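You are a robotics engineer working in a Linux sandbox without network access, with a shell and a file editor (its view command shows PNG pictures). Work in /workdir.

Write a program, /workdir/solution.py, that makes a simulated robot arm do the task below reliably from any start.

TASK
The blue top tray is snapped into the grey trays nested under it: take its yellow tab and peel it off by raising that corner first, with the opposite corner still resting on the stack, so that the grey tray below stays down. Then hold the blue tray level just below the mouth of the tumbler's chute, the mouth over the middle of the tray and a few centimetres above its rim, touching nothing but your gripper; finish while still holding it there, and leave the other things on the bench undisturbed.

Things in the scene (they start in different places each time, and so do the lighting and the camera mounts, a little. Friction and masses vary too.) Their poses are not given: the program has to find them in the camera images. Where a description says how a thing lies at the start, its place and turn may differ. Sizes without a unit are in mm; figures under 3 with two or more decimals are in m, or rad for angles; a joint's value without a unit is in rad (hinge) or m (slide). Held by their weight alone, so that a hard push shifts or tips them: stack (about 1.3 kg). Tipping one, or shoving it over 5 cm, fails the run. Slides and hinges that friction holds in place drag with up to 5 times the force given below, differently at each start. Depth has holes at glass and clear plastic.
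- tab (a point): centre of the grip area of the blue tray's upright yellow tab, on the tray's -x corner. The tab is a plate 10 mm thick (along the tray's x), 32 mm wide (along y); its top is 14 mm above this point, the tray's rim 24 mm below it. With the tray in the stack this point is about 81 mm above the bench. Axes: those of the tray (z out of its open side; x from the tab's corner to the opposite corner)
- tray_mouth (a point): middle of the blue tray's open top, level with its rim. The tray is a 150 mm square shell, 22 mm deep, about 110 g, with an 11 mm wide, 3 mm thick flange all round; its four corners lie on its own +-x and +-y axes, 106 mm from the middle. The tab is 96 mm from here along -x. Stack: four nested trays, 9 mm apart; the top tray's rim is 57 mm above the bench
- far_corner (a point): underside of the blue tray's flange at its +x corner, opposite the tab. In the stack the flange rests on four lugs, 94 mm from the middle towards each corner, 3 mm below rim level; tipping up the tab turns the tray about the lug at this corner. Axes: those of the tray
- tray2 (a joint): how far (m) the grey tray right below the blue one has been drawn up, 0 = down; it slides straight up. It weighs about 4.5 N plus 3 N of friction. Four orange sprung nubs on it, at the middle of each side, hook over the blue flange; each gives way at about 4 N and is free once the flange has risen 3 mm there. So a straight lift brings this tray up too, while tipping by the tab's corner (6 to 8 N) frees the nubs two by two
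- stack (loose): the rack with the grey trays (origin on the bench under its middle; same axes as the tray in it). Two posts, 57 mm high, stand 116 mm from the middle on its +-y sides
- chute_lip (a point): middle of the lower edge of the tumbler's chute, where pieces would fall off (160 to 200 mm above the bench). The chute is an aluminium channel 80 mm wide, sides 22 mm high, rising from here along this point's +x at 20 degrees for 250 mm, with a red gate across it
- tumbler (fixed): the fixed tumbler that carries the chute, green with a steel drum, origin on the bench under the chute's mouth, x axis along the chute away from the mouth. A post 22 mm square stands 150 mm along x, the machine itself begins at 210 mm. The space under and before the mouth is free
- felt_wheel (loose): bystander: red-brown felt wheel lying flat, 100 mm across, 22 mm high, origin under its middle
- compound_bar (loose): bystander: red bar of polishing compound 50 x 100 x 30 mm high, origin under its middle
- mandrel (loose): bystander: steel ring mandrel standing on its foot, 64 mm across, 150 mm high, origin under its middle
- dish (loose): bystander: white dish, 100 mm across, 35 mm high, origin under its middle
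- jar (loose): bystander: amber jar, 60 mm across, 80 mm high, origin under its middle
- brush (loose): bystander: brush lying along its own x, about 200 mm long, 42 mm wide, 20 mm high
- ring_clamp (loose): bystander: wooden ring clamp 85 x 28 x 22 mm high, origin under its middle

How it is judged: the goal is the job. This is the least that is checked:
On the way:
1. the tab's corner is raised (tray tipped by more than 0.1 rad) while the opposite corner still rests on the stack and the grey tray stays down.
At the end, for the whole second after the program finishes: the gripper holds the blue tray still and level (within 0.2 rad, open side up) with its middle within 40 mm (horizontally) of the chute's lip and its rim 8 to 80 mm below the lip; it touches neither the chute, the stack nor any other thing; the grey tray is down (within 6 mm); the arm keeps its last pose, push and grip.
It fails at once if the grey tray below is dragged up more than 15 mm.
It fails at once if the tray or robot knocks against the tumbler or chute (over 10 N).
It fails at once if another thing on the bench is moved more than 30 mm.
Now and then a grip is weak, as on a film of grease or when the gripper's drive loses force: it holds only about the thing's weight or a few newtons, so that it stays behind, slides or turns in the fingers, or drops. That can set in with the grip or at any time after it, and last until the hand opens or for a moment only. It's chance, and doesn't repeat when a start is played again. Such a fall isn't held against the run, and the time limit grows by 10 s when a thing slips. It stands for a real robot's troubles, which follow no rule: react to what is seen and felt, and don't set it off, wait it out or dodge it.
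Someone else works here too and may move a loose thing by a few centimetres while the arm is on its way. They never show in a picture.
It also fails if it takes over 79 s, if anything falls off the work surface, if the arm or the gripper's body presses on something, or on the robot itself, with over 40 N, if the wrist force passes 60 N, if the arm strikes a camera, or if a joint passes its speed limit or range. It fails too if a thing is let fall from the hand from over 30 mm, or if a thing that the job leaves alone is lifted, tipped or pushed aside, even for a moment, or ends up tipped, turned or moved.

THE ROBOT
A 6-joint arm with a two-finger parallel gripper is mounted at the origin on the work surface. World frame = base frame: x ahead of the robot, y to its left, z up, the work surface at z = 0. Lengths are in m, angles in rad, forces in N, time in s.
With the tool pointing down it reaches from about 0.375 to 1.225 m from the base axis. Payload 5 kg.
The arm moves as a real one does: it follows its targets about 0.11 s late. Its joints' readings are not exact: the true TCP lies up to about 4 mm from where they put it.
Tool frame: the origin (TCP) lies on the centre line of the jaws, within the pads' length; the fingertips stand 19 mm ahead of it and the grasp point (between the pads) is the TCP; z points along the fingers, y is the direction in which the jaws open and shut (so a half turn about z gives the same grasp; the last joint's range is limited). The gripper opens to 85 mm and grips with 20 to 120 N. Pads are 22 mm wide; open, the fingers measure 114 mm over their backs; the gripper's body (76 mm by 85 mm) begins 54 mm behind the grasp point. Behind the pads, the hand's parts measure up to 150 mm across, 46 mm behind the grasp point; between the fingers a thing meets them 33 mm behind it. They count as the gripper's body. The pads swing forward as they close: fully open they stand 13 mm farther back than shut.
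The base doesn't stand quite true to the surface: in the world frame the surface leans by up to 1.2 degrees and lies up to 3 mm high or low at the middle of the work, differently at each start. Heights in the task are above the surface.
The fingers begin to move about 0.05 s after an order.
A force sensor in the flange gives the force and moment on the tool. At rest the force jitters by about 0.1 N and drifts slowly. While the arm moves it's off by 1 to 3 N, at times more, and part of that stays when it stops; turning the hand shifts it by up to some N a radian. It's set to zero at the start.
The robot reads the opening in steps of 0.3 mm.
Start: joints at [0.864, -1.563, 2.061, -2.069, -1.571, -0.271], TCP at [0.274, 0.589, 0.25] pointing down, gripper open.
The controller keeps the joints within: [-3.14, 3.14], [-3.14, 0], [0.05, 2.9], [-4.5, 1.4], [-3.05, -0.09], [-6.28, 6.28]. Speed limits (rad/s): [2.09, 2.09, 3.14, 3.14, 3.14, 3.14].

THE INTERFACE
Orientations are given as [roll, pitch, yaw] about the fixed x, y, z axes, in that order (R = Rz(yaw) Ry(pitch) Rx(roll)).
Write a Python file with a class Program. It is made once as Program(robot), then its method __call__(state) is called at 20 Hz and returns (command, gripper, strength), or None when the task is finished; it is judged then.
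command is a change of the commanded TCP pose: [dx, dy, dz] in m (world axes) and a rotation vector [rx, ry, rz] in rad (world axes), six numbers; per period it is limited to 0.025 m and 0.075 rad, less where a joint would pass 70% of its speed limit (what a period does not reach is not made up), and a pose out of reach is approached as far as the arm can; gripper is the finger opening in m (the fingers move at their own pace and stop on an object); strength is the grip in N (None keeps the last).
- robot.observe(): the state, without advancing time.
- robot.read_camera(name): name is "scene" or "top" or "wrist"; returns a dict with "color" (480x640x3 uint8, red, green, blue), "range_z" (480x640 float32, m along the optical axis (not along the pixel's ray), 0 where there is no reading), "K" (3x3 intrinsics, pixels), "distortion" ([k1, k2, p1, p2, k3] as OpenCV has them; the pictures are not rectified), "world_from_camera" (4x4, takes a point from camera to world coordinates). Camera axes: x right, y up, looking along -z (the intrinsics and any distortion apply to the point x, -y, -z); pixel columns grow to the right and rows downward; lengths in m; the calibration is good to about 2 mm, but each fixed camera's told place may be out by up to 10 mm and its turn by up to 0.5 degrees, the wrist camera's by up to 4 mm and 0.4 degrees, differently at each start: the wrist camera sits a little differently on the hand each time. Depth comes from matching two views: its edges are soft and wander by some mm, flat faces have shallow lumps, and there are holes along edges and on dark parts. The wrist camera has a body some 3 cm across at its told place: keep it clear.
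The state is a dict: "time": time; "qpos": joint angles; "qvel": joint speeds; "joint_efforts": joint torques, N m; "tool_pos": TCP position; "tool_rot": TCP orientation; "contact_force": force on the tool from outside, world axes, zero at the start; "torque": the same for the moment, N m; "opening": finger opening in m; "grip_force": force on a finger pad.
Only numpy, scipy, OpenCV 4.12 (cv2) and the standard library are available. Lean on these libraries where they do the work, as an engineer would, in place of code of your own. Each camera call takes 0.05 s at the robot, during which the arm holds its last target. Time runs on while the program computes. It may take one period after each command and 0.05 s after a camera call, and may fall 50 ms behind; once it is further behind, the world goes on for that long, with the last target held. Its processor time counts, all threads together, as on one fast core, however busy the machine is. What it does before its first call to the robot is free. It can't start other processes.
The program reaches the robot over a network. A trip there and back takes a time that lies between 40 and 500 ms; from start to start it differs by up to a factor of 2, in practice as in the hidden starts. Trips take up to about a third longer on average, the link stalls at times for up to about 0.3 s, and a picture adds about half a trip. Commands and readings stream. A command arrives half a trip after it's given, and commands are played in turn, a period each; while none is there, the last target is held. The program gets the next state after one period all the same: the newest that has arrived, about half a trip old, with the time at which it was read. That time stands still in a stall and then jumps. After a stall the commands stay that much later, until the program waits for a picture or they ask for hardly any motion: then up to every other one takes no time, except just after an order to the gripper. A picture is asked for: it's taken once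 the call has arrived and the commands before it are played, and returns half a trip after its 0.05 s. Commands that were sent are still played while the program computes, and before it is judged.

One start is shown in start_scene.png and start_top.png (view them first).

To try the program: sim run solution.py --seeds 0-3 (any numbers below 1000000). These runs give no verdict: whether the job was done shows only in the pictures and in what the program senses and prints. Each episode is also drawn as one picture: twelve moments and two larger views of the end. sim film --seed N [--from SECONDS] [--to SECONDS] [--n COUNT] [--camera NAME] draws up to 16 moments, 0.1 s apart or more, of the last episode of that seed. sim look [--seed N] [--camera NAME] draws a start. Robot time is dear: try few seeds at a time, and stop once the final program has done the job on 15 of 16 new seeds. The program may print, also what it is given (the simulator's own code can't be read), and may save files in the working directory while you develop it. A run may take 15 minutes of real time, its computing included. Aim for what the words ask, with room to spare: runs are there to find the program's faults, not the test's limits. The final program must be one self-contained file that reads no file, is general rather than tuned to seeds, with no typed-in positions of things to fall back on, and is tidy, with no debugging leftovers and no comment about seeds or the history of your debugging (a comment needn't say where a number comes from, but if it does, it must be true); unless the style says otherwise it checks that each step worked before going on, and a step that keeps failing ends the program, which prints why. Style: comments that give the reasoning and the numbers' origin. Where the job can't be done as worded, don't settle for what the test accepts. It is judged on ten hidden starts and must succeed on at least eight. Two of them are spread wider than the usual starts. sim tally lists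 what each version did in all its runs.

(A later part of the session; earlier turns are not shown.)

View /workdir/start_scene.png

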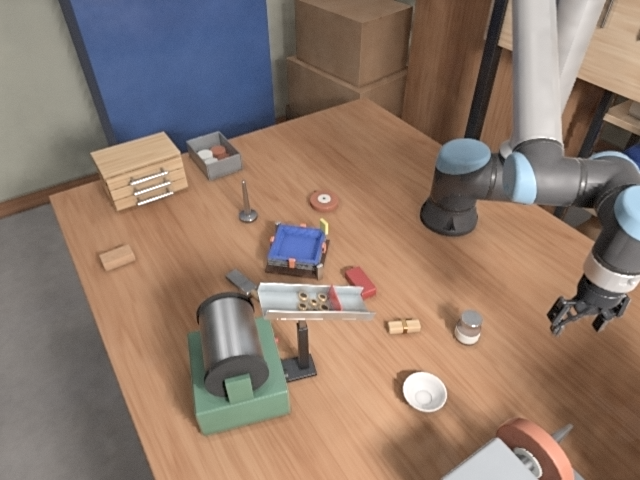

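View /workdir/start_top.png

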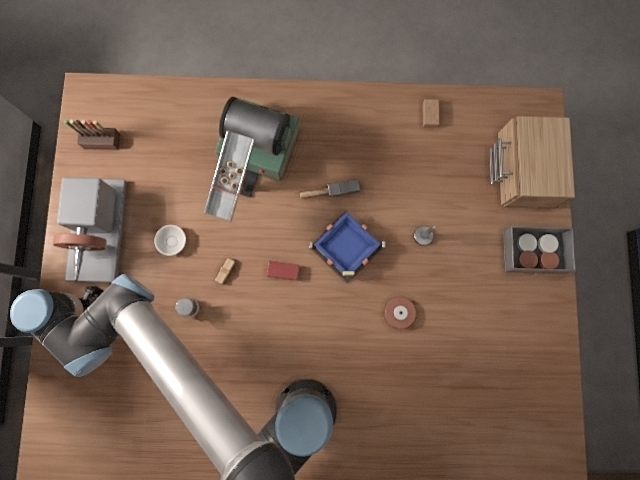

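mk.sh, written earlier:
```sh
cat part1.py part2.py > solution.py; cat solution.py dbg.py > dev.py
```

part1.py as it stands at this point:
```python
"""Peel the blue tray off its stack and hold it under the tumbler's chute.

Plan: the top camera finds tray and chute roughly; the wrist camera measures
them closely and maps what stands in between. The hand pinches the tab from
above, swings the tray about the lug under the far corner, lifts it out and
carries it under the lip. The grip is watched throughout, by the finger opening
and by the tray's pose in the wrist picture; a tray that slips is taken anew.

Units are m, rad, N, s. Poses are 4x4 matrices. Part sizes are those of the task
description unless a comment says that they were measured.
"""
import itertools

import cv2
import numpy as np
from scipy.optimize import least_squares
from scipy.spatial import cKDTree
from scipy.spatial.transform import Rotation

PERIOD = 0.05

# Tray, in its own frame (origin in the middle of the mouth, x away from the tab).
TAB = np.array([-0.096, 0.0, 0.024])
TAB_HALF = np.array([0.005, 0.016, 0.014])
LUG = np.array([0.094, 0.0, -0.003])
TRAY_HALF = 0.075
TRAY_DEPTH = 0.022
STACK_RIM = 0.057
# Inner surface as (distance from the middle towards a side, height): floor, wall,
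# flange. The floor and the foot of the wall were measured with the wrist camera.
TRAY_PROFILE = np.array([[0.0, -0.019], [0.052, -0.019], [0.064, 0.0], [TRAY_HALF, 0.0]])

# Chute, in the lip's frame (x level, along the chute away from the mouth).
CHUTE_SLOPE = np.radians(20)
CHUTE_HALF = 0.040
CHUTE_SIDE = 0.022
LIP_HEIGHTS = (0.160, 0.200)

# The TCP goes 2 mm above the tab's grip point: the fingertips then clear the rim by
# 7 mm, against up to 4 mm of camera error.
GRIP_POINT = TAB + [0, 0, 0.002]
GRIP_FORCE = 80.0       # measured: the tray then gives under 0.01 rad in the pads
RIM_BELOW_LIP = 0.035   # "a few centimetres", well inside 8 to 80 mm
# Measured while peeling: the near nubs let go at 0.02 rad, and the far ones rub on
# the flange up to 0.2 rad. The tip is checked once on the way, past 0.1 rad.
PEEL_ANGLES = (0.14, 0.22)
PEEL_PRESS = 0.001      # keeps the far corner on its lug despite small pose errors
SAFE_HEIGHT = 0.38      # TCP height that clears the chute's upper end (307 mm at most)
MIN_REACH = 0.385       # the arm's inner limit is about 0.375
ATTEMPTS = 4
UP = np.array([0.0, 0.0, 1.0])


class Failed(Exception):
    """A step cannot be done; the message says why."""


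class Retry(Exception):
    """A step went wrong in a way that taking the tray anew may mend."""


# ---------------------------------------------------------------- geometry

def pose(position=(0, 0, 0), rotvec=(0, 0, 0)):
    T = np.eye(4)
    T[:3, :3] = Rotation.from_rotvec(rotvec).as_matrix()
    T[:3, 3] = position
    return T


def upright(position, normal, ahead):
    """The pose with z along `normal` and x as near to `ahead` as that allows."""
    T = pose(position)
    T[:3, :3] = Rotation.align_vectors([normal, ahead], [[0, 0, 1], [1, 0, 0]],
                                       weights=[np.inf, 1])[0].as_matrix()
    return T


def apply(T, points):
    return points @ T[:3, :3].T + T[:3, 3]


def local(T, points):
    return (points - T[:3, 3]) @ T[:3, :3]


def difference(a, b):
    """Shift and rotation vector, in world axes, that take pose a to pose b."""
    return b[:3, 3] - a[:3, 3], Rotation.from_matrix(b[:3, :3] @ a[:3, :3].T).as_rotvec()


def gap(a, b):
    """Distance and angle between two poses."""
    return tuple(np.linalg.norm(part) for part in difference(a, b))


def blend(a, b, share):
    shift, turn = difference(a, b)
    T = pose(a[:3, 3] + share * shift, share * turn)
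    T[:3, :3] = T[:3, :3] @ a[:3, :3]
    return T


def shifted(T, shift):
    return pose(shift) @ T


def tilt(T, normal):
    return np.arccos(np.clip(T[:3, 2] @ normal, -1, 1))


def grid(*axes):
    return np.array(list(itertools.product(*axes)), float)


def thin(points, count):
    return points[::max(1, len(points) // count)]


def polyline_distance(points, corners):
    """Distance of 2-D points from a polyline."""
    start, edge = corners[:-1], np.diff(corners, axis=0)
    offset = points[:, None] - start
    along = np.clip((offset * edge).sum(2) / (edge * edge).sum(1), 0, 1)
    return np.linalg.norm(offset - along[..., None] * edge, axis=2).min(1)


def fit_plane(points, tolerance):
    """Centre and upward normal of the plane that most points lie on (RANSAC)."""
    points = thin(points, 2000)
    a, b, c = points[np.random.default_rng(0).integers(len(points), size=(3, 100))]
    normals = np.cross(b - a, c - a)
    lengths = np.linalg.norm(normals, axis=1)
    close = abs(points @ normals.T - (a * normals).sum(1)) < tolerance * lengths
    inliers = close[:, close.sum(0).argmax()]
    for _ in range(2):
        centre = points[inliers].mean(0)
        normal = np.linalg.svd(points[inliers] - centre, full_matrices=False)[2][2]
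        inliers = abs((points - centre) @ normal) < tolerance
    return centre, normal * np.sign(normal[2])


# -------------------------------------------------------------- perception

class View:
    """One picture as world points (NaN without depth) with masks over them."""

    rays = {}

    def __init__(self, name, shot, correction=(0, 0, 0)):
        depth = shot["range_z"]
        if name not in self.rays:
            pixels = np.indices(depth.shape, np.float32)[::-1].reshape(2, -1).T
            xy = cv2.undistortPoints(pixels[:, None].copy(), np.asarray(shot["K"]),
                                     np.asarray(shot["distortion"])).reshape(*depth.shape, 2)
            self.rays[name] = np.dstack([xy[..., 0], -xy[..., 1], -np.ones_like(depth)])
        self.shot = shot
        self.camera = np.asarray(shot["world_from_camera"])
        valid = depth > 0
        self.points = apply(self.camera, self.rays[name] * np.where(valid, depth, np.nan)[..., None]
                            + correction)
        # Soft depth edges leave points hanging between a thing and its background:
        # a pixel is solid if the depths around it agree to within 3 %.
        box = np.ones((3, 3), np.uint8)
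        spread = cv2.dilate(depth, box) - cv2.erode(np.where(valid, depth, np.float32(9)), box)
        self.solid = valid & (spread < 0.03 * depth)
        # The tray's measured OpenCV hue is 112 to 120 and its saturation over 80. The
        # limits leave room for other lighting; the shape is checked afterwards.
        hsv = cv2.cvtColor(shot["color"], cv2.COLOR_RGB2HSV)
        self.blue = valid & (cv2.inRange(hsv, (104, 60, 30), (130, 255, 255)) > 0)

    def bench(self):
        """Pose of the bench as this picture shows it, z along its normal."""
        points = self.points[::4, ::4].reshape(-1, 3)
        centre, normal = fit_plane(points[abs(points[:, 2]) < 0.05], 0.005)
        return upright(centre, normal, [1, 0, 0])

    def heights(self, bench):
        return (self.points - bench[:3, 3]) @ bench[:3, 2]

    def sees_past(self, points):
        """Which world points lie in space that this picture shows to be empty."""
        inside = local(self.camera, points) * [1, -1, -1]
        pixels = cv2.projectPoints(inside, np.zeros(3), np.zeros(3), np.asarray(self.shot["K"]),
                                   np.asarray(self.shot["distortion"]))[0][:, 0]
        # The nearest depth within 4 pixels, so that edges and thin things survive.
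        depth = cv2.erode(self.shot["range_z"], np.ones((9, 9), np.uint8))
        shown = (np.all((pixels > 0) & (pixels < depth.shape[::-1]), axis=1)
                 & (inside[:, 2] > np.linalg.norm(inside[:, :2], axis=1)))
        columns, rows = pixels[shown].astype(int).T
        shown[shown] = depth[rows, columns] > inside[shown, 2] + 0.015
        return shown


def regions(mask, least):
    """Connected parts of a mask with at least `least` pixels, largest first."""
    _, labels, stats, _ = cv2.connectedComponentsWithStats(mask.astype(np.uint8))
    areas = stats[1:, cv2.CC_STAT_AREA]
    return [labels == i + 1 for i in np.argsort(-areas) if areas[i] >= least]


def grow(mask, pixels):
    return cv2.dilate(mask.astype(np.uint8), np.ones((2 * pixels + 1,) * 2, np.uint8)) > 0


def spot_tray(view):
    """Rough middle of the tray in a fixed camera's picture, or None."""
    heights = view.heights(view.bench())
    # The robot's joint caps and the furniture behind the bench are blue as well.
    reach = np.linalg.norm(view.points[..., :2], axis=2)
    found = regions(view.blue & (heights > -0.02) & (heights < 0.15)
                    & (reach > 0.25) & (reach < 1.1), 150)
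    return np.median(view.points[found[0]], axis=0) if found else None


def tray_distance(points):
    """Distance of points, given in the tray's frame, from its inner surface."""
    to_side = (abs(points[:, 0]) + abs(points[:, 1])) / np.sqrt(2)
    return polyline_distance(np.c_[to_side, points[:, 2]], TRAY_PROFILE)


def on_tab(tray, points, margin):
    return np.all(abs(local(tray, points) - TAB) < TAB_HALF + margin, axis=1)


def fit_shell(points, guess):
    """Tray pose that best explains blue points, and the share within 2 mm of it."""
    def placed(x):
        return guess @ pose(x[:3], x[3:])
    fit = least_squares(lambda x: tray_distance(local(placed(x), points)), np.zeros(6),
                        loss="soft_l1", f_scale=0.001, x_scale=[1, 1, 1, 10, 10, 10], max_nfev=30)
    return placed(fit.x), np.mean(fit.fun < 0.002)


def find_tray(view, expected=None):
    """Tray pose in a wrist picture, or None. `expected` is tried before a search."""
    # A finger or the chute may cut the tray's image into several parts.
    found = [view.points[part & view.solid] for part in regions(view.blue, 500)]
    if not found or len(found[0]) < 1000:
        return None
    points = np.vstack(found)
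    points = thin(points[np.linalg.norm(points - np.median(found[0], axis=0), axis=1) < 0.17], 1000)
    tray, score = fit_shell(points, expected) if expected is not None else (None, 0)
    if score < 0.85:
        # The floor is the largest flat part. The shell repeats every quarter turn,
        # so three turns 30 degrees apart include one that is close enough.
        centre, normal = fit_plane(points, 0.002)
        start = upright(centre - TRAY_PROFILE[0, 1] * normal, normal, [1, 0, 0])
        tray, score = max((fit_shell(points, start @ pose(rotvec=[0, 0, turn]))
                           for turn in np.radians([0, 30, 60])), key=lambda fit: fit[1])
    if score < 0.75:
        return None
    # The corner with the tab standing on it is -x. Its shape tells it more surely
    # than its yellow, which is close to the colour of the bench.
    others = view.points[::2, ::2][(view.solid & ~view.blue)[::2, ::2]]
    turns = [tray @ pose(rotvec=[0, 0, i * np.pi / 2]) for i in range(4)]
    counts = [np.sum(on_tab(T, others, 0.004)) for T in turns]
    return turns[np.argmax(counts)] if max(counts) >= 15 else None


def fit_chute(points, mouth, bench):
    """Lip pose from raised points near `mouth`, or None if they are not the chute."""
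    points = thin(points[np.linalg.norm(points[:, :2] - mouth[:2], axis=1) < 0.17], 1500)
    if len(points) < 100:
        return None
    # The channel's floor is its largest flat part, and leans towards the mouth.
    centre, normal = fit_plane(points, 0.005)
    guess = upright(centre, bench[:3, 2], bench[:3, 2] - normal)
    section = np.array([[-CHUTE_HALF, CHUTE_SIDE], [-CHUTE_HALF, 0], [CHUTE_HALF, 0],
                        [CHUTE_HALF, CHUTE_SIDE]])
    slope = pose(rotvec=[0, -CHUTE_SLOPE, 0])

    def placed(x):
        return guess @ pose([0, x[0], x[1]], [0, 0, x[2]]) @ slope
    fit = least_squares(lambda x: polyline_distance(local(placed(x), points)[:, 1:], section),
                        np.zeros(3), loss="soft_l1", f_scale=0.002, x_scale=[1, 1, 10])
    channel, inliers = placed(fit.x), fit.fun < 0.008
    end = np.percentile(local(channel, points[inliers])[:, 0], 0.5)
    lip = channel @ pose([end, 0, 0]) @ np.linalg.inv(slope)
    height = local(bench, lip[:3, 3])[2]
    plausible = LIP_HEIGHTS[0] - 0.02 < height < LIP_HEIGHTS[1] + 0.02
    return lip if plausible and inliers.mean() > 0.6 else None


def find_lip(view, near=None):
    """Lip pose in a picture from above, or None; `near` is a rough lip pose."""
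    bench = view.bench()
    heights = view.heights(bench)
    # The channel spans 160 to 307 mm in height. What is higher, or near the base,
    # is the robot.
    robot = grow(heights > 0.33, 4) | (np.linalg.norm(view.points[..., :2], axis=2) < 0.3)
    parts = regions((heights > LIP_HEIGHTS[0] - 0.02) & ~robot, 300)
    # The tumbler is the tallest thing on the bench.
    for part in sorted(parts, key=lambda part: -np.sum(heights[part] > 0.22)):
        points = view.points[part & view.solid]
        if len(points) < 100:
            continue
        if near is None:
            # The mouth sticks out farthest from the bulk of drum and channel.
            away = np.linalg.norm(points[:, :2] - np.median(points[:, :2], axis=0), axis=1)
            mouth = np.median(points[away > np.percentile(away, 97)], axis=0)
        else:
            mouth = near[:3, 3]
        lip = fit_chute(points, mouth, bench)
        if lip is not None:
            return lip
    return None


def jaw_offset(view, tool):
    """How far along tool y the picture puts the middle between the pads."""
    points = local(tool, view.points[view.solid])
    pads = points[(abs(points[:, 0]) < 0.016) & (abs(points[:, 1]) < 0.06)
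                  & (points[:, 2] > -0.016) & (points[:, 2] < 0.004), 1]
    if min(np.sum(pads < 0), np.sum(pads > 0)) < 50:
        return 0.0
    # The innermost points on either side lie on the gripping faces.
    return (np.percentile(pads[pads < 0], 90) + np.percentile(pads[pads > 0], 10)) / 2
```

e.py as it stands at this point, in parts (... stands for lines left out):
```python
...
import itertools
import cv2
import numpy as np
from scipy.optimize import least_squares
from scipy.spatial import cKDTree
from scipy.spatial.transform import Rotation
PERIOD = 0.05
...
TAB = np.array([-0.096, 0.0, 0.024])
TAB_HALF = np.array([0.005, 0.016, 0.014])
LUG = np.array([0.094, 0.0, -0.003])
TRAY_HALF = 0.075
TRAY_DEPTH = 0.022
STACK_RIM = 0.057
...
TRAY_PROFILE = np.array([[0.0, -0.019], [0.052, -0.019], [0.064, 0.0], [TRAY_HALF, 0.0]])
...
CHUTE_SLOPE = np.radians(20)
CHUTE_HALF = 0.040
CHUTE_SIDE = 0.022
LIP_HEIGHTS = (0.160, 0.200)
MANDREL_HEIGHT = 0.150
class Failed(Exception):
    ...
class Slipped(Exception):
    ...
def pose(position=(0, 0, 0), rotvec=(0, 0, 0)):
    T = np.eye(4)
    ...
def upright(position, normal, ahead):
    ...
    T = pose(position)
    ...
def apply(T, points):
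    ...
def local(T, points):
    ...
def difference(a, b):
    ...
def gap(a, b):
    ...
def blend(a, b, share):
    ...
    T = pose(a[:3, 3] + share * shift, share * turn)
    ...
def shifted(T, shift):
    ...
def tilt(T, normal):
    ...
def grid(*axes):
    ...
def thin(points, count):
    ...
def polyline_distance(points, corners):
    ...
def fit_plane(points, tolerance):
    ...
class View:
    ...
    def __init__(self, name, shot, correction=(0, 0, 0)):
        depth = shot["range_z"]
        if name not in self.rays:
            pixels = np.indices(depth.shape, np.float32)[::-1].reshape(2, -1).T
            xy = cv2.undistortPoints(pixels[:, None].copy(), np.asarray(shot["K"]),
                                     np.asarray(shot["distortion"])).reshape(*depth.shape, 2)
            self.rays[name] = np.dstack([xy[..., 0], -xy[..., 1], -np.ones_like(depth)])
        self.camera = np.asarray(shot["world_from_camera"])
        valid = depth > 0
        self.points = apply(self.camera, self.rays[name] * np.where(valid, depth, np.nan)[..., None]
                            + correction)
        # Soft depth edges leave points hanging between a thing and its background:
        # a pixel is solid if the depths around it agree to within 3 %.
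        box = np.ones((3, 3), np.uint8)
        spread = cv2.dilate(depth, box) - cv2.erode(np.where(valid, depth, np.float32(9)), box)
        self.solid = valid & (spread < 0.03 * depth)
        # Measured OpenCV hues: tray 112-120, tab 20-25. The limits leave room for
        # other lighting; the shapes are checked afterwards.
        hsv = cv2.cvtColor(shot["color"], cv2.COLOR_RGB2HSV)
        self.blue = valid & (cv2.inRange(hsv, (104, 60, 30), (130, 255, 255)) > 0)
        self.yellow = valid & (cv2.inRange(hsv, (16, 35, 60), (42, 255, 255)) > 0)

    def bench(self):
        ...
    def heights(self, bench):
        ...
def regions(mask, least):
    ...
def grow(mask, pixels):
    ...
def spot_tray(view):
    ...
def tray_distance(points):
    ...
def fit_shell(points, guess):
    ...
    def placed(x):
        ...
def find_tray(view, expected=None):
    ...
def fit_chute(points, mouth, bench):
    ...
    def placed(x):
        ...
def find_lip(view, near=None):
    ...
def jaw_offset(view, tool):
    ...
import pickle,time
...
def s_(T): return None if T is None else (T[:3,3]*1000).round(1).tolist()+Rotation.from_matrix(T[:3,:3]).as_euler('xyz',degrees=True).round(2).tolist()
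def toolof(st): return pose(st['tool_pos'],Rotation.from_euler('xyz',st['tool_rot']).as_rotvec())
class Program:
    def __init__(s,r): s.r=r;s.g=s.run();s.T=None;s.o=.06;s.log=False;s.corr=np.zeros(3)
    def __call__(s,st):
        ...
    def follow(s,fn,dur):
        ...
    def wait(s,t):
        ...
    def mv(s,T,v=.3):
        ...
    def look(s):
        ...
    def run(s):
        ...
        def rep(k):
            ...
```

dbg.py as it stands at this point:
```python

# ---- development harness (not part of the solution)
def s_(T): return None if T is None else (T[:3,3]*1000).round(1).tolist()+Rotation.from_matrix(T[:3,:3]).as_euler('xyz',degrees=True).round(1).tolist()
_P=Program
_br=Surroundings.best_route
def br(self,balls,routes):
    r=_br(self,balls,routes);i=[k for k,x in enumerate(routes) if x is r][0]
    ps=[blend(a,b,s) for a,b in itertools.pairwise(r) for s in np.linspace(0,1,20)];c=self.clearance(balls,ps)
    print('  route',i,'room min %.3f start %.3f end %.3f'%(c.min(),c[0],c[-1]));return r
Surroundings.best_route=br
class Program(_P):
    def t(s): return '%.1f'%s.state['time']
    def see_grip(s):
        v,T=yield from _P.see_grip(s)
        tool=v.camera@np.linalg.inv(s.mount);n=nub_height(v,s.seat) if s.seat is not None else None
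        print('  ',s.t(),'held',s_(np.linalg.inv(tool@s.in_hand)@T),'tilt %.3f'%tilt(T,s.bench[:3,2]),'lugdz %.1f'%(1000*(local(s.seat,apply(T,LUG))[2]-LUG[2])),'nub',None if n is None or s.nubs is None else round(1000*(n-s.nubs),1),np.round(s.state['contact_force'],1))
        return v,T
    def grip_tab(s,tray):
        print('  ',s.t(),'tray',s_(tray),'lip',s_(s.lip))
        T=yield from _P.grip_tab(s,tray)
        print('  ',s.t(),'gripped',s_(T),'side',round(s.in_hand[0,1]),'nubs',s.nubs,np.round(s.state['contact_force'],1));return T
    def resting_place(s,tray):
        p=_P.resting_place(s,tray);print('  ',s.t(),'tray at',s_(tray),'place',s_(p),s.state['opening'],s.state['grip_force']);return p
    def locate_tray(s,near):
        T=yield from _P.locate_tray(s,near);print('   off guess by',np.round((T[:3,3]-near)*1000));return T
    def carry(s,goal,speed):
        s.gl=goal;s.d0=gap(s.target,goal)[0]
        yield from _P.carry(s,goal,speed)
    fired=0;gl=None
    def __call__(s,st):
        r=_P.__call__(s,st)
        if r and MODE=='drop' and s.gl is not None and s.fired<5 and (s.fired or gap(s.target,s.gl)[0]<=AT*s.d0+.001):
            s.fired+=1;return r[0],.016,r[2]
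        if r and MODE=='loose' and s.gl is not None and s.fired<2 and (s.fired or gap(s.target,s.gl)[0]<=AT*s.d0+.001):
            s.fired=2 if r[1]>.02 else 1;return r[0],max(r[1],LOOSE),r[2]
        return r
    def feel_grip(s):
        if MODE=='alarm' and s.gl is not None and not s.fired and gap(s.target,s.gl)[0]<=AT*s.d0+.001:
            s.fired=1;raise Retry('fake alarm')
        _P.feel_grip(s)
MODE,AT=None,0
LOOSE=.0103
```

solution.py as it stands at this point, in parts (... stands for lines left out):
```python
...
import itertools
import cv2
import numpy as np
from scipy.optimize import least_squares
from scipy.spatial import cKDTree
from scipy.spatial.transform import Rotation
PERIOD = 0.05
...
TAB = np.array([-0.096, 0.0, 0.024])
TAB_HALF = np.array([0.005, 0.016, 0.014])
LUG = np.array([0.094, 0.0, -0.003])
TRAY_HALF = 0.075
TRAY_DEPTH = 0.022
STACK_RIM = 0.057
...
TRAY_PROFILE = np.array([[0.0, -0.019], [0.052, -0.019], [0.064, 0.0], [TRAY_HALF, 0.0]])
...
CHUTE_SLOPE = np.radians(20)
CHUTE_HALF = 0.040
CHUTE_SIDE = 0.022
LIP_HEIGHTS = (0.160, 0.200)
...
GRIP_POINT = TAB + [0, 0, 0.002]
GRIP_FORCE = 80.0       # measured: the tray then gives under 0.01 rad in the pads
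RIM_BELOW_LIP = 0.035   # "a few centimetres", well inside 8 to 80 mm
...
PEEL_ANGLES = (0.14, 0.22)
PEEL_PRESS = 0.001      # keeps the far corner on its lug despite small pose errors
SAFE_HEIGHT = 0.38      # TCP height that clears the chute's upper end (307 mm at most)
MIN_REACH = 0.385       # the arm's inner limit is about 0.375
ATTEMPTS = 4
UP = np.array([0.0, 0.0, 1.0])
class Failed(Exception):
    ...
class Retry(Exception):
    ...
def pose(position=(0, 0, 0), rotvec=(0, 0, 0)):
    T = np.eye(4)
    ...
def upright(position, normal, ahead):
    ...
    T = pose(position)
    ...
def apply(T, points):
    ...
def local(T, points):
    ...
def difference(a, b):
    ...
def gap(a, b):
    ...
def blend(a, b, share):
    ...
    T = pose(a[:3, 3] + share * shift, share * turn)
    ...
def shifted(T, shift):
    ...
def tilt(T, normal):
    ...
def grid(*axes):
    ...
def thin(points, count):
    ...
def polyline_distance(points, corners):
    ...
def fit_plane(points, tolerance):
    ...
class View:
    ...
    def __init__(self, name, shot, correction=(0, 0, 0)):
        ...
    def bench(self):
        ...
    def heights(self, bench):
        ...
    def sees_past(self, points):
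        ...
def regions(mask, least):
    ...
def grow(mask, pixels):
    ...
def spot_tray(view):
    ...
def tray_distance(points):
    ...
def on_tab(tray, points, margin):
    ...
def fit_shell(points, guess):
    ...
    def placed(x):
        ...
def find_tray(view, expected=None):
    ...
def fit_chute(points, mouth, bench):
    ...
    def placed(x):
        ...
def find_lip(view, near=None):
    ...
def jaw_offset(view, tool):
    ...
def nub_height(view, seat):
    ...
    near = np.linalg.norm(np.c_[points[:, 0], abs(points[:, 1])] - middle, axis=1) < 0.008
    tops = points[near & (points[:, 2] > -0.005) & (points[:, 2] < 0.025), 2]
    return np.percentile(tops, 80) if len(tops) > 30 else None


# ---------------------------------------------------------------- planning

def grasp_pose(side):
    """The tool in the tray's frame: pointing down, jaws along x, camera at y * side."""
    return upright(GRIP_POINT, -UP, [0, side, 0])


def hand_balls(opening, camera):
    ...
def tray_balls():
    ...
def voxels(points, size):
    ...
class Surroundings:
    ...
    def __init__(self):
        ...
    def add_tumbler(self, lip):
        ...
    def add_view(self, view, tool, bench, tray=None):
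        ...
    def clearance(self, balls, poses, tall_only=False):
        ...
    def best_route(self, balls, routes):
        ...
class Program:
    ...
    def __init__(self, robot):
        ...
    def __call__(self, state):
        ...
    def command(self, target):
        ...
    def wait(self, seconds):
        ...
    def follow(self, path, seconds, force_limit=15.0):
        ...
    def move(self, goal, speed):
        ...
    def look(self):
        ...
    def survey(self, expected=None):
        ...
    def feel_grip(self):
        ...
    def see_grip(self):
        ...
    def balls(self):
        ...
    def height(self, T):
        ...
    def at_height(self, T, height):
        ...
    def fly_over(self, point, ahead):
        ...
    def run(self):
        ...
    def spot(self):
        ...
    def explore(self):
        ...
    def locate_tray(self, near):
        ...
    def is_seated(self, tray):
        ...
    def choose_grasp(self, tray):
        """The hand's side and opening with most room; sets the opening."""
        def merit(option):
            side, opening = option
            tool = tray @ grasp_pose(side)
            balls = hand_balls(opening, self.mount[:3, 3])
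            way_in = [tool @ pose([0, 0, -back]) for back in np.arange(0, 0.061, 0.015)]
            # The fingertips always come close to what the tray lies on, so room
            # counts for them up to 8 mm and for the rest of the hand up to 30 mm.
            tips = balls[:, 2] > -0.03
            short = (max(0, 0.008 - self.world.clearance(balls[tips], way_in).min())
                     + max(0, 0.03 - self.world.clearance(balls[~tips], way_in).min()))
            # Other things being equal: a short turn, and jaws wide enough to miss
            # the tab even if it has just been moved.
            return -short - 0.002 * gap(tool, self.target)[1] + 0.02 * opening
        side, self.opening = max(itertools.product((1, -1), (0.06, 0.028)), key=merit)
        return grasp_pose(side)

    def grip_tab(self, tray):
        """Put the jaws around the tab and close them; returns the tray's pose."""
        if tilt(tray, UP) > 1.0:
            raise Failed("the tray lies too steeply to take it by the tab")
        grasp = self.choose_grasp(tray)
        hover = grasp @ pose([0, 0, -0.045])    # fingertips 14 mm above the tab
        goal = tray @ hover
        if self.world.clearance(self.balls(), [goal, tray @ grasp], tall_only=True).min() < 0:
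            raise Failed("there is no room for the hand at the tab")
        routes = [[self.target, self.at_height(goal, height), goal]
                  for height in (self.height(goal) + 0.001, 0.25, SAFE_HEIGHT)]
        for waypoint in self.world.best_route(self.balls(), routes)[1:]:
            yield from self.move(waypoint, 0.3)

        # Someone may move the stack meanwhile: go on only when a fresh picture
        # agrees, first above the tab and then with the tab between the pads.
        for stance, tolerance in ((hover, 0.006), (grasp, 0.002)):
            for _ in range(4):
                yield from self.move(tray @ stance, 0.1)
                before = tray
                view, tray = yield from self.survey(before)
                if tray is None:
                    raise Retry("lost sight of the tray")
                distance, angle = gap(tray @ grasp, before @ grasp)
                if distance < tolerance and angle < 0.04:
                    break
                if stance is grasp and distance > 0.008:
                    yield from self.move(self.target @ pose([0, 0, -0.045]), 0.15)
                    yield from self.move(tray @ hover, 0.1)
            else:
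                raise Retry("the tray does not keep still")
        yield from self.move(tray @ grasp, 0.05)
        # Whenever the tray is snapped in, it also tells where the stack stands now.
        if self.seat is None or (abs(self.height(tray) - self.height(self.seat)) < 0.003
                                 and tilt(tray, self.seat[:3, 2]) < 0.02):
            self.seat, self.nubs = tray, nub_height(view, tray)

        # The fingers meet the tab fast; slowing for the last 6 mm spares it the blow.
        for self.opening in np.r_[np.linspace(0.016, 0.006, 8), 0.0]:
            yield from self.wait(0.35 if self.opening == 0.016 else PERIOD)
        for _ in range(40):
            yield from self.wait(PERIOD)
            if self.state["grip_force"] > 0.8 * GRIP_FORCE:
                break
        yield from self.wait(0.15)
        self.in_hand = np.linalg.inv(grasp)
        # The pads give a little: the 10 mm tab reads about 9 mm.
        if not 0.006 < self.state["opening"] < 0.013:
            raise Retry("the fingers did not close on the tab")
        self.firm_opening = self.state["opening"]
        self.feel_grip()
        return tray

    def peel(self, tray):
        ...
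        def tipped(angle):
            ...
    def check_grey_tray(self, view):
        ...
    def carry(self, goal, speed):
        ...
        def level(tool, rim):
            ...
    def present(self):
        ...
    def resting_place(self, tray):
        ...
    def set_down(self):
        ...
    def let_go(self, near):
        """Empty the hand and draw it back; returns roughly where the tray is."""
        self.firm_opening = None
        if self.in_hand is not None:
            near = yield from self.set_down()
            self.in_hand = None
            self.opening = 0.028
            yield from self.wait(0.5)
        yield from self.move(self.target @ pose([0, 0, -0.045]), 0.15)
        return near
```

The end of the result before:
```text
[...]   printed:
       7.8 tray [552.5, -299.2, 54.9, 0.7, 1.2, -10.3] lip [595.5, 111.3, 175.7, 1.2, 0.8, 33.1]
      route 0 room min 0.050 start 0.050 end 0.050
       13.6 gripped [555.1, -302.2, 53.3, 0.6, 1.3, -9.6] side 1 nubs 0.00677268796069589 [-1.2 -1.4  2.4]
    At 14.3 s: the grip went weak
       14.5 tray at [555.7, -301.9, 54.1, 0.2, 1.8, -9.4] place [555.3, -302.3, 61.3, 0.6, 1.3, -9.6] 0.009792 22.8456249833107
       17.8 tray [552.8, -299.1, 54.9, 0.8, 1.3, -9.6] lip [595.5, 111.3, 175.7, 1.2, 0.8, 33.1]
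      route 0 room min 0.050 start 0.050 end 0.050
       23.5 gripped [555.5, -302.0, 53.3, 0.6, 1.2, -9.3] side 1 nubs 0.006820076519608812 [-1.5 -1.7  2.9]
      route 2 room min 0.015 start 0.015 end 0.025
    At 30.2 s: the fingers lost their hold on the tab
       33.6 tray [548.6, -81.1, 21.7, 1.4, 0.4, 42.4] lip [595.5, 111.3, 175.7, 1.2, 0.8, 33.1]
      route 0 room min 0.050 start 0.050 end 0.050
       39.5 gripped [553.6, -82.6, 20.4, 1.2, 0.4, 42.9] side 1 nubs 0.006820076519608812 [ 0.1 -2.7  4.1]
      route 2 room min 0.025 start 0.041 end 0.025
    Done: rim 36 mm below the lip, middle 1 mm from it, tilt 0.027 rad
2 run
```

```bash
cd /workdir; ls -t pics | head -3; sim film --seed 9 --from 27 --to 34.85 --n 16 --camera wrist; cp $(ls -t pics/film*_9.png | head -1) pics/a.png;  cp $(ls -t pics/part*_9.png | head -1) pics/b.png; sim tally | tail -7
```

View /workdir/pics/a.png

View /workdir/pics/b.png

```text
film_42_10.png
film_42_9.png
film_40_7.png
picture: /workdir/pics/part_2_9.png
version 6, dev.py: 2 runs, on seeds 8,13; peak wrist force 7 N, highest fall 0 mm, largest shift of a thing to be left alone 0 mm
version 7, dev.py: 2 runs, on seeds 0-1; peak wrist force 9 N, highest fall 1 mm, largest shift of a thing to be left alone 0 mm
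version 8, dev.py: 2 runs, on seeds 2-3; peak wrist force 8 N, highest fall 83 mm, largest shift of a thing to be left alone 3 mm
version 9, dev.py: 2 runs, on seeds 4-5; peak wrist force 11 N, highest fall 85 mm, largest shift of a thing to be left alone 0 mm
version 10, dev.py: 2 runs, on seeds 6-7; peak wrist force 8 N, highest fall 1 mm, largest shift of a thing to be left alone 0 mm
version 11, dev.py: 2 runs, on seeds 9-10; peak wrist force 70 N, highest fall 63 mm, largest shift of a thing to be left alone 4 mm
The program as it stands hasn't run.
```

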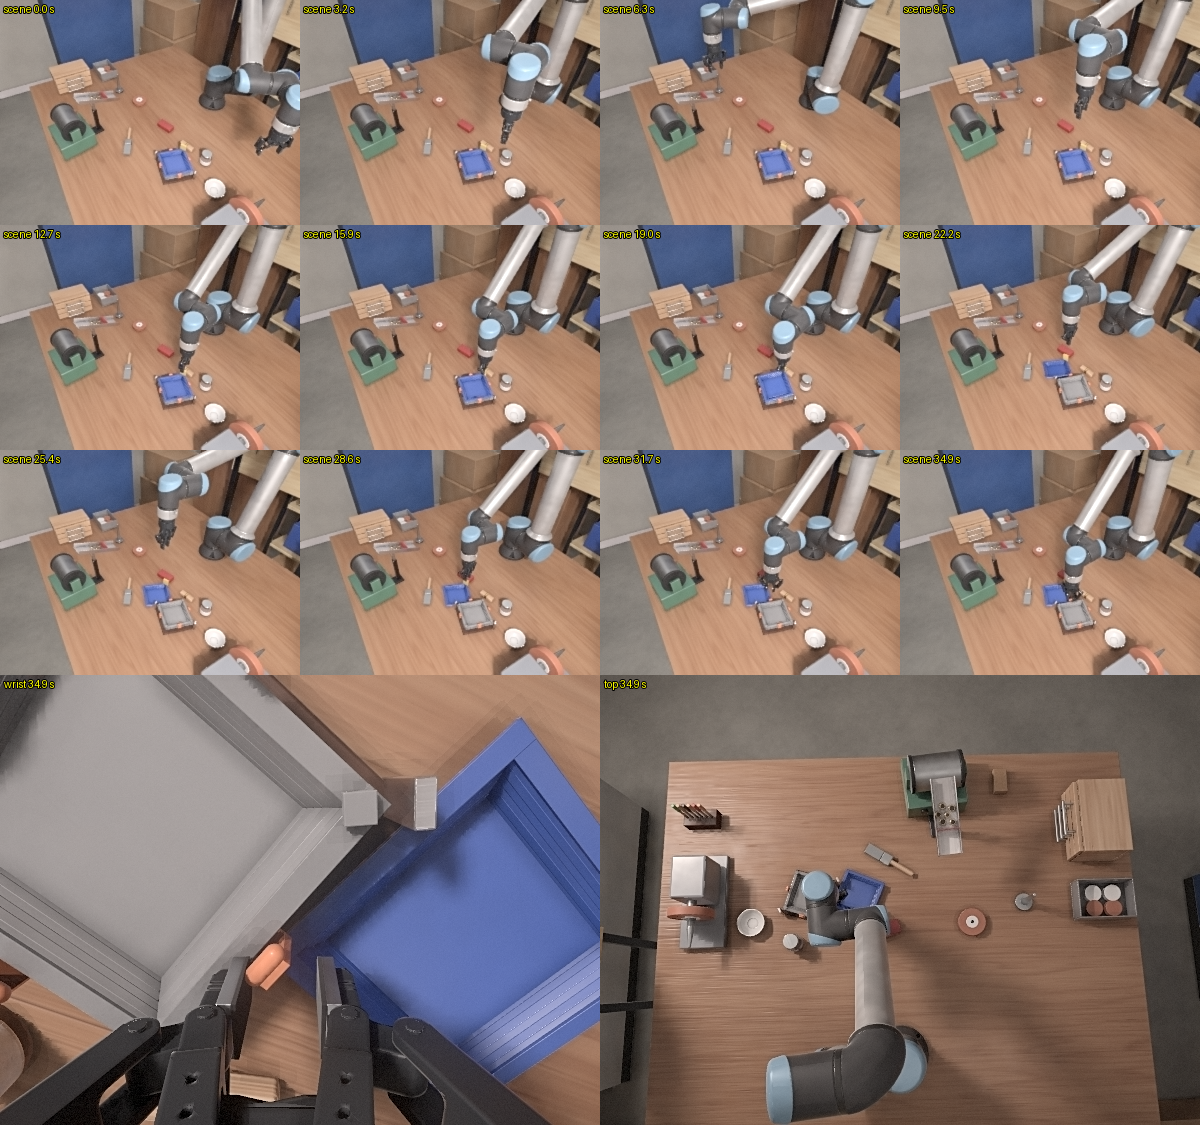

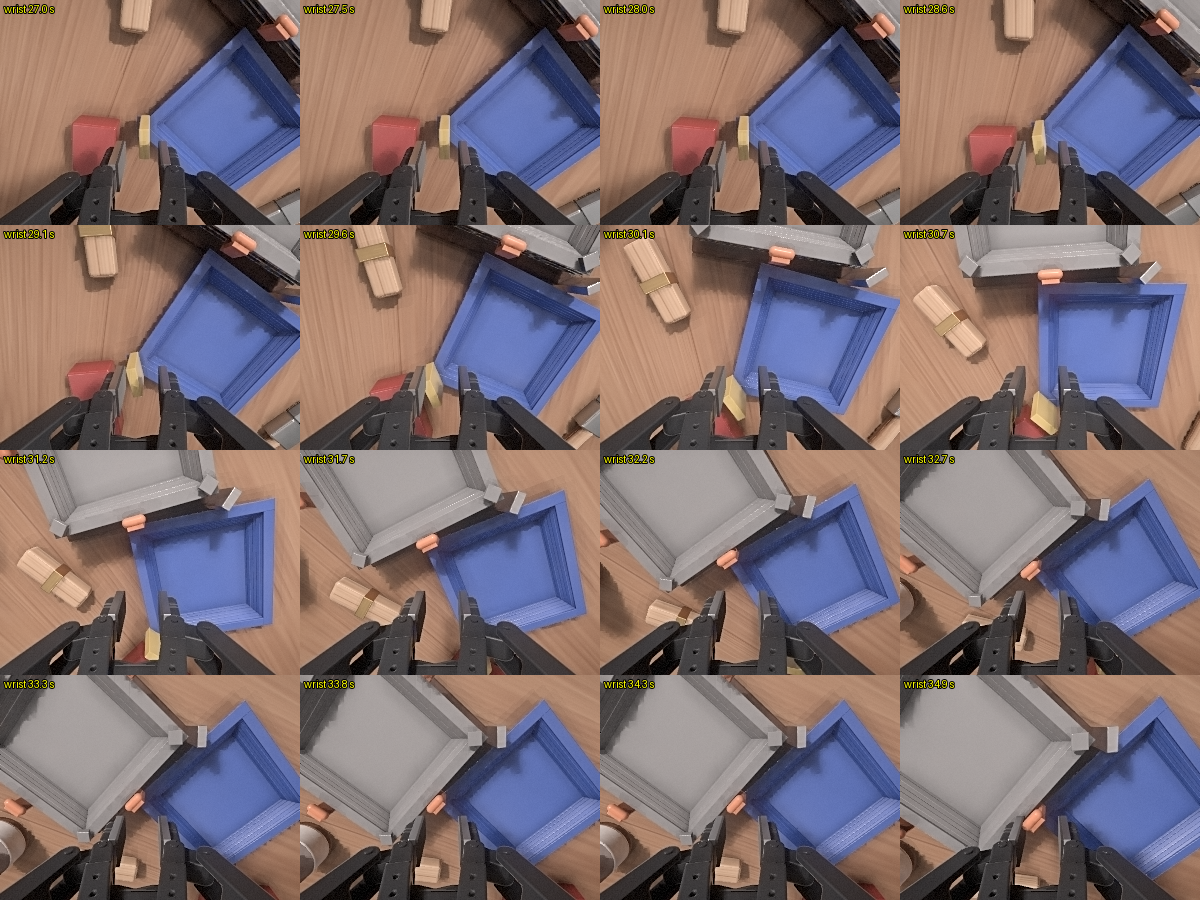

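```bash
cd /workdir; python3 - <<'E'
def rep(s,a,b):
    assert s.count(a)==1,a
    return s.replace(a,b)
s=open('part1.py').read()
s=rep(s,'''        # The tray's measured OpenCV hue is 112 to 120 and its saturation over 80. The
        # limits leave room for other lighting; the shape is checked afterwards.
''','''        # Measured OpenCV hues: tray 112-120, tab 20-25. The limits leave room for
        # other lighting; the shapes are checked afterwards.
''')
s=rep(s,"(130, 255, 255)) > 0)\n","(130, 255, 255)) > 0)\n        self.yellow = valid & (cv2.inRange(hsv, (16, 30, 50), (45, 255, 255)) > 0)\n")
a=s.index("    # The corner with the tab standing");b=s.index("def fit_chute")
s=s[:a]+'''    turns = [tray @ pose(rotvec=[0, 0, i * np.pi / 2]) for i in range(4)]
    if expected is not None:
        # A tray that has hardly turned keeps its corners, even if the fingers hide the tab.
        same = min(turns, key=lambda T: gap(T, expected)[1])
        if gap(same, expected)[0] < 0.03 and gap(same, expected)[1] < 0.3:
            return same
    # The corner with something yellow standing on it is -x.
    yellow = view.points[view.yellow & view.solid]
    counts = [np.sum(on_tab(T, yellow, 0.004)) for T in turns]
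    return turns[np.argmax(counts)] if max(counts) >= 30 else None


'''+s[b:]
open('part1.py','w').write(s)
s=open('part2.py').read()
s=rep(s,'''def grasp_pose(side):''','''def grasp_pose(side, higher):''')
s=rep(s,"upright(GRIP_POINT, -UP,","upright(GRIP_POINT + higher * UP, -UP,")
s=rep(s,'''"""The hand's side and opening with most room; sets the opening."""''','''"""The grasp that leaves the hand most room; also sets the opening for it."""''')
s=rep(s,'''            side, opening = option
            tool = tray @ grasp_pose(side)
''','''            side, higher, opening = option
            tool = tray @ grasp_pose(side, higher)
''')
s=rep(s,'''            # Other things being equal: a short turn, and jaws wide enough to miss
            # the tab even if it has just been moved.
            return -short - 0.002 * gap(tool, self.target)[1] + 0.02 * opening
        side, self.opening = max(itertools.product((1, -1), (0.06, 0.028)), key=merit)
        return grasp_pose(side)
''','''            # Other things being equal: a short turn, a deep grip, and jaws wide enough
            # to miss the tab even if it has just been moved.
            return -short - 0.002 * gap(tool, self.target)[1] - 0.3 * higher + 0.02 * opening
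        options = itertools.product((1, -1), (0, 0.01), (0.06, 0.03, 0.02))
        side, higher, self.opening = max(options, key=merit)
        return grasp_pose(side, higher)
''')
s=rep(s,'''        if self.world.clearance(self.balls(), [goal, tray @ grasp], tall_only=True).min() < 0:
            raise Failed("there is no room for the hand at the tab")
''','''        self.check_room(goal)
''')
s=rep(s,'''                yield from self.move(tray @ stance, 0.1)
''','''                self.check_room(tray @ stance)
                yield from self.move(tray @ stance, 0.1)
''')
s=rep(s,'''    def grip_tab(self''','''    def check_room(self, tool):
        # The balls are a few mm larger than the hand.
        if self.world.clearance(self.balls(), [tool])[0] < -0.003:
            raise Retry("there is no room for the hand at the tab")

    def grip_tab(self''')
s=rep(s,"            self.opening = 0.028\n","            self.opening = 0.022    # just clear of the tab, as things may lie close by\n")
open('part2.py','w').write(s)
s=open('dbg.py').read()
s=s.replace("r[1]>.02 ","r[1]>.02 ").replace("'nubs',s.nubs,","'rise %.3f'%s.in_hand[2,3],'open',s.op,")
s=rep(s,"    fired=0;","""    def choose_grasp(s,tray):
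        g=_P.choose_grasp(s,tray);s.op=s.opening;return g
    def survey(s,e=None):
        v,T=yield from _P.survey(s,e)
        if T is not None and e is None:
            h=cv2.cvtColor(v.shot['color'],cv2.COLOR_RGB2HSV)[v.solid&~v.blue];h=h[on_tab(T,v.points[v.solid&~v.blue],.002)]
            print('   tab hsv',len(h),np.percentile(h,[20,80],axis=0).T.astype(int).tolist(),'blue',np.percentile(cv2.cvtColor(v.shot['color'],cv2.COLOR_RGB2HSV)[v.blue],[5,95],axis=0).T.astype(int).tolist())
        return v,T
    fired=0;""")
open('dbg.py','w').write(s)
E
F='grep -vE "held|drawn|route|printed"'
sh mk.sh drop 0.85; sim run dev.py --seeds 9 | eval $F; sh mk.sh drop 0.97; sim run dev.py --seeds 14-15 | eval $F;  sh mk.sh drop 0.7; sim run dev.py --seeds 16-17 | eval $F; sh mk.sh drop 0.25; sim run dev.py --seeds 18-19 | eval $F; sim tally | tail -5
```

```text
seed 9: ran (37.45 s, 0.85 s of it while the program computed)
  peaks (forces smoothed over 0.04 s; joint_speed as a share of its limit): {'wrist_N': 8.03, 'joint_speed': 0.43}
       tab hsv 313 [[18, 19], [86, 104], [194, 206]] blue [[114, 118], [88, 125], [94, 168]]
       off guess by [-21.  -1.  14.]
       9.3 tray [553.3, 320.0, 53.0, 0.3, 1.1, 27.0] lip [661.5, -168.8, 192.2, 0.3, 0.9, 6.2]
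       14.7 gripped [556.8, 318.7, 53.0, 0.5, 1.2, 27.7] side 1 rise 0.026 open 0.06 [-2.7  0.1  4.8]
    At 21.5 s: the fingers lost their hold on the tab
       tab hsv 433 [[18, 19], [97, 109], [188, 200]] blue [[114, 120], [71, 120], [83, 173]]
       off guess by [-7. -1. -1.]
       24.4 tray [558.2, 146.9, 36.2, 15.2, -13.2, 15.0] lip [661.5, -168.8, 192.2, 0.3, 0.9, 6.2]
       30.1 gripped [561.7, 144.9, 36.8, 15.5, -13.3, 15.0] side 1 rise 0.036 open 0.02 [-1.2  2.   1.7]
    Done: rim 36 mm below the lip, middle 1 mm from it, tilt 0.019 rad
1 run
seed 14: ran (40.52 s, 0.75 s of it while the program computed)
  peaks (forces smoothed over 0.04 s; joint_speed as a share of its limit): {'wrist_N': 9.11, 'joint_speed': 0.52}
       tab hsv 255 [[20, 21], [85, 100], [222, 225]] blue [[112, 115], [94, 138], [122, 192]]
       off guess by [-2. -3.  7.]
       8.2 tray [518.0, 152.4, 54.7, -0.2, -0.0, -8.5] lip [539.5, -230.5, 170.3, -0.1, -0.2, 22.9]
       14.2 gripped [520.9, 150.9, 54.7, -0.2, 0.1, -7.3] side 1 rise 0.026 open 0.06 [-4.4 -1.4  7.2]
    At 20.5 s: the fingers lost their hold on the tab
       tab hsv 235 [[20, 21], [88, 99], [229, 231]] blue [[112, 115], [91, 139], [126, 199]]
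       off guess by [-2.  1. -0.]
       23.8 tray [517.4, 148.1, 61.5, -4.0, -0.3, -12.3] lip [539.5, -230.5, 170.3, -0.1, -0.2, 22.9]
       29.1 gripped [520.1, 146.2, 61.6, -4.0, -0.3, -11.8] side 1 rise 0.026 open 0.06 [-0.6 -0.3  2.2]
    Done: rim 36 mm below the lip, middle 1 mm from it, tilt 0.001 rad
seed 15: ran (41.27 s, 1.12 s of it while the program computed)
  peaks (forces smoothed over 0.04 s; joint_speed as a share of its limit): {'wrist_N': 8.21, 'joint_speed': 0.51}
       tab hsv 234 [[21, 24], [78, 91], [205, 216]] blue [[113, 125], [72, 140], [49, 194]]
       tab hsv 258 [[23, 24], [71, 92], [203, 207]] blue [[113, 116], [98, 151], [112, 185]]
       off guess by [-4.  2. 21.]
       8.4 tray [551.4, -232.6, 53.4, 0.6, 0.8, -31.1] lip [564.5, 193.8, 201.2, 0.6, 0.6, -16.2]
       14.3 gripped [554.5, -233.7, 52.4, 0.7, 0.8, -30.2] side 1 rise 0.026 open 0.06 [-3.7 -0.1  5.7]
    At 20.6 s: the fingers lost their hold on the tab
       tab hsv 305 [[22, 24], [68, 93], [200, 205]] blue [[113, 116], [98, 150], [109, 184]]
       off guess by [-1.  1.  1.]
       23.4 tray [551.4, -226.4, 60.4, 4.4, 0.5, -27.8] lip [564.5, 193.8, 201.2, 0.6, 0.6, -16.2]
       29.2 gripped [554.4, -227.2, 59.5, 4.6, 0.5, -27.0] side 1 rise 0.026 open 0.06 [-0.2 -0.7  1.6]
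    Done: rim 36 mm below the lip, middle 0 mm from it, tilt 0.016 rad
2 run
seed 16: ran (46.43 s, 0.74 s of it while the program computed)
  peaks (forces smoothed over 0.04 s; joint_speed as a share of its limit): {'wrist_N': 8.55, 'joint_speed': 0.45}
       tab hsv 255 [[24, 24], [81, 94], [217, 222]] blue [[113, 117], [97, 142], [122, 198]]
       off guess by [ 0. 14. 20.]
       9.2 tray [591.7, 120.7, 61.0, -0.5, 0.3, -1.7] lip [593.2, -349.4, 198.1, -0.1, 0.2, 24.7]
       14.5 gripped [593.1, 120.2, 60.0, -0.4, 0.6, -0.6] side 1 rise 0.026 open 0.06 [-0.2 -2.2  3.5]
    At 14.6 s: the grip went weak
       14.8 tray at [593.5, 120.4, 60.1, -0.5, 0.7, -0.8] place [593.2, 120.3, 68.0, -0.4, 0.6, -0.6] 0.00952 26.000612676143646
       tab hsv 226 [[23, 24], [75, 95], [217, 221]] blue [[113, 117], [97, 141], [123, 199]]
       off guess by [-2.  0.  1.]
       17.8 tray [592.0, 120.8, 61.1, -0.5, 0.5, -0.9] lip [593.2, -349.4, 198.1, -0.1, 0.2, 24.7]
       23.9 gripped [593.7, 120.5, 60.0, -0.4, 0.6, -0.0] side 1 rise 0.026 open 0.06 [ 0.3 -1.8  4.4]
    At 30.6 s: the fingers lost their hold on the tab
       tab hsv 441 [[23, 24], [80, 96], [206, 213]] blue [[113, 117], [83, 138], [116, 212]]
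       off guess by [-8. -7. -2.]
       33.5 tray [537.5, -53.6, 42.3, 11.8, -11.6, 2.1] lip [593.2, -349.4, 198.1, -0.1, 0.2, 24.7]
       39.0 gripped [539.8, -55.1, 41.4, 12.1, -11.8, 2.5] side 1 rise 0.036 open 0.02 [1.9 1.2 1.5]
    Done: rim 36 mm below the lip, middle 1 mm from it, tilt 0.007 rad
seed 17: ran (37.28 s, 1.22 s of it while the program computed)
  peaks (forces smoothed over 0.04 s; joint_speed as a share of its limit): {'wrist_N': 6.02, 'joint_speed': 0.46}
       tab hsv 227 [[20, 21], [81, 99], [204, 220]] blue [[113, 114], [101, 148], [110, 178]]
       tab hsv 253 [[20, 21], [72, 93], [149, 228]] blue [[113, 114], [103, 158], [107, 184]]
       off guess by [ 8.  0. 22.]
       8.2 tray [649.9, -185.8, 58.3, 1.2, -0.1, -1.7] lip [662.3, 240.8, 174.9, 1.0, 0.2, -14.8]
       14.0 gripped [650.2, -187.4, 57.8, 1.2, -0.2, -1.2] side 1 rise 0.026 open 0.06 [-3.2 -0.5  4.3]
    At 20.9 s: the fingers lost their hold on the tab
       tab hsv 222 [[20, 22], [80, 96], [229, 233]] blue [[113, 115], [98, 159], [104, 189]]
       off guess by [-0.  2. -1.]
       23.9 tray [594.8, -5.1, 25.7, 1.0, 0.2, -20.4] lip [662.3, 240.8, 174.9, 1.0, 0.2, -14.8]
       30.2 gripped [596.6, -7.4, 24.9, 1.1, 0.3, -19.8] side 1 rise 0.026 open 0.06 [-0.8  0.3  3.6]
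    Done: rim 35 mm below the lip, middle 1 mm from it, tilt 0.018 rad
2 run
seed 18: ran (39.75 s, 0.87 s of it while the program computed)
  peaks (forces smoothed over 0.04 s; joint_speed as a share of its limit): {'wrist_N': 7.65, 'joint_speed': 0.44}
       tab hsv 240 [[23, 23], [86, 98], [213, 217]] blue [[112, 114], [111, 174], [88, 185]]
       off guess by [-10.  -6.  28.]
       9.7 tray [565.2, 277.8, 64.5, 0.4, -0.5, -16.6] lip [666.3, -161.8, 177.0, 0.4, -0.8, 11.6]
       15.6 gripped [565.7, 276.5, 62.8, 0.4, -0.5, -16.4] side 1 rise 0.026 open 0.06 [-2.3 -1.   4.5]
    At 23.9 s: the fingers lost their hold on the tab
       tab hsv 289 [[21, 23], [75, 95], [183, 213]] blue [[112, 114], [103, 173], [85, 183]]
       off guess by [-2.  1.  1.]
       27.1 tray [586.1, -69.0, 28.6, 0.2, -0.7, 1.7] lip [666.3, -161.8, 177.0, 0.4, -0.8, 11.6]
       33.2 gripped [588.2, -71.1, 27.3, 0.5, -0.7, 1.7] side 1 rise 0.026 open 0.06 [-1.4 -1.5  4.5]
    Done: rim 35 mm below the lip, middle 0 mm from it, tilt 0.014 rad
seed 19: ran (34.71 s, 0.88 s of it while the program computed)
  peaks (forces smoothed over 0.04 s; joint_speed as a share of its limit): {'wrist_N': 8.24, 'joint_speed': 0.5}
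       tab hsv 241 [[18, 20], [87, 102], [207, 210]] blue [[113, 116], [100, 161], [99, 167]]
       off guess by [-15.  -7.  20.]
       6.8 tray [557.9, 188.1, 60.3, 1.0, -0.2, -4.9] lip [592.8, -35.1, 183.1, 1.1, -0.3, -3.6]
       12.6 gripped [560.3, 185.7, 58.6, 1.0, -0.2, -4.3] side 1 rise 0.026 open 0.06 [-2.6 -0.4  4.6]
    At 19.8 s: the grip went weak
       tab hsv 436 [[16, 155], [22, 92], [85, 222]] blue [[113, 116], [73, 152], [106, 186]]
       off guess by [-5.  6.  2.]
       22.8 tray [573.6, -16.2, 39.4, -12.7, -12.9, -28.1] lip [592.8, -35.1, 183.1, 1.1, -0.3, -3.6]
       28.6 gripped [575.0, -20.0, 37.4, -12.6, -13.2, -28.2] side 1 rise 0.026 open 0.03 [-0.   0.7  0.1]
    Done: rim 35 mm below the lip, middle 0 mm from it, tilt 0.019 rad
2 run
version 12, dev.py: 1 runs, on seeds 9; peak wrist force 8 N, highest fall 63 mm, largest shift of a thing to be left alone 0 mm
version 13, dev.py: 2 runs, on seeds 14-15; peak wrist force 9 N, highest fall 82 mm, largest shift of a thing to be left alone 0 mm
version 14, dev.py: 2 runs, on seeds 16-17; peak wrist force 9 N, highest fall 54 mm, largest shift of a thing to be left alone 30 mm
version 15, dev.py: 2 runs, on seeds 18-19; peak wrist force 8 N, highest fall 92 mm, largest shift of a thing to be left alone 2 mm
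The program as it stands hasn't run.
```

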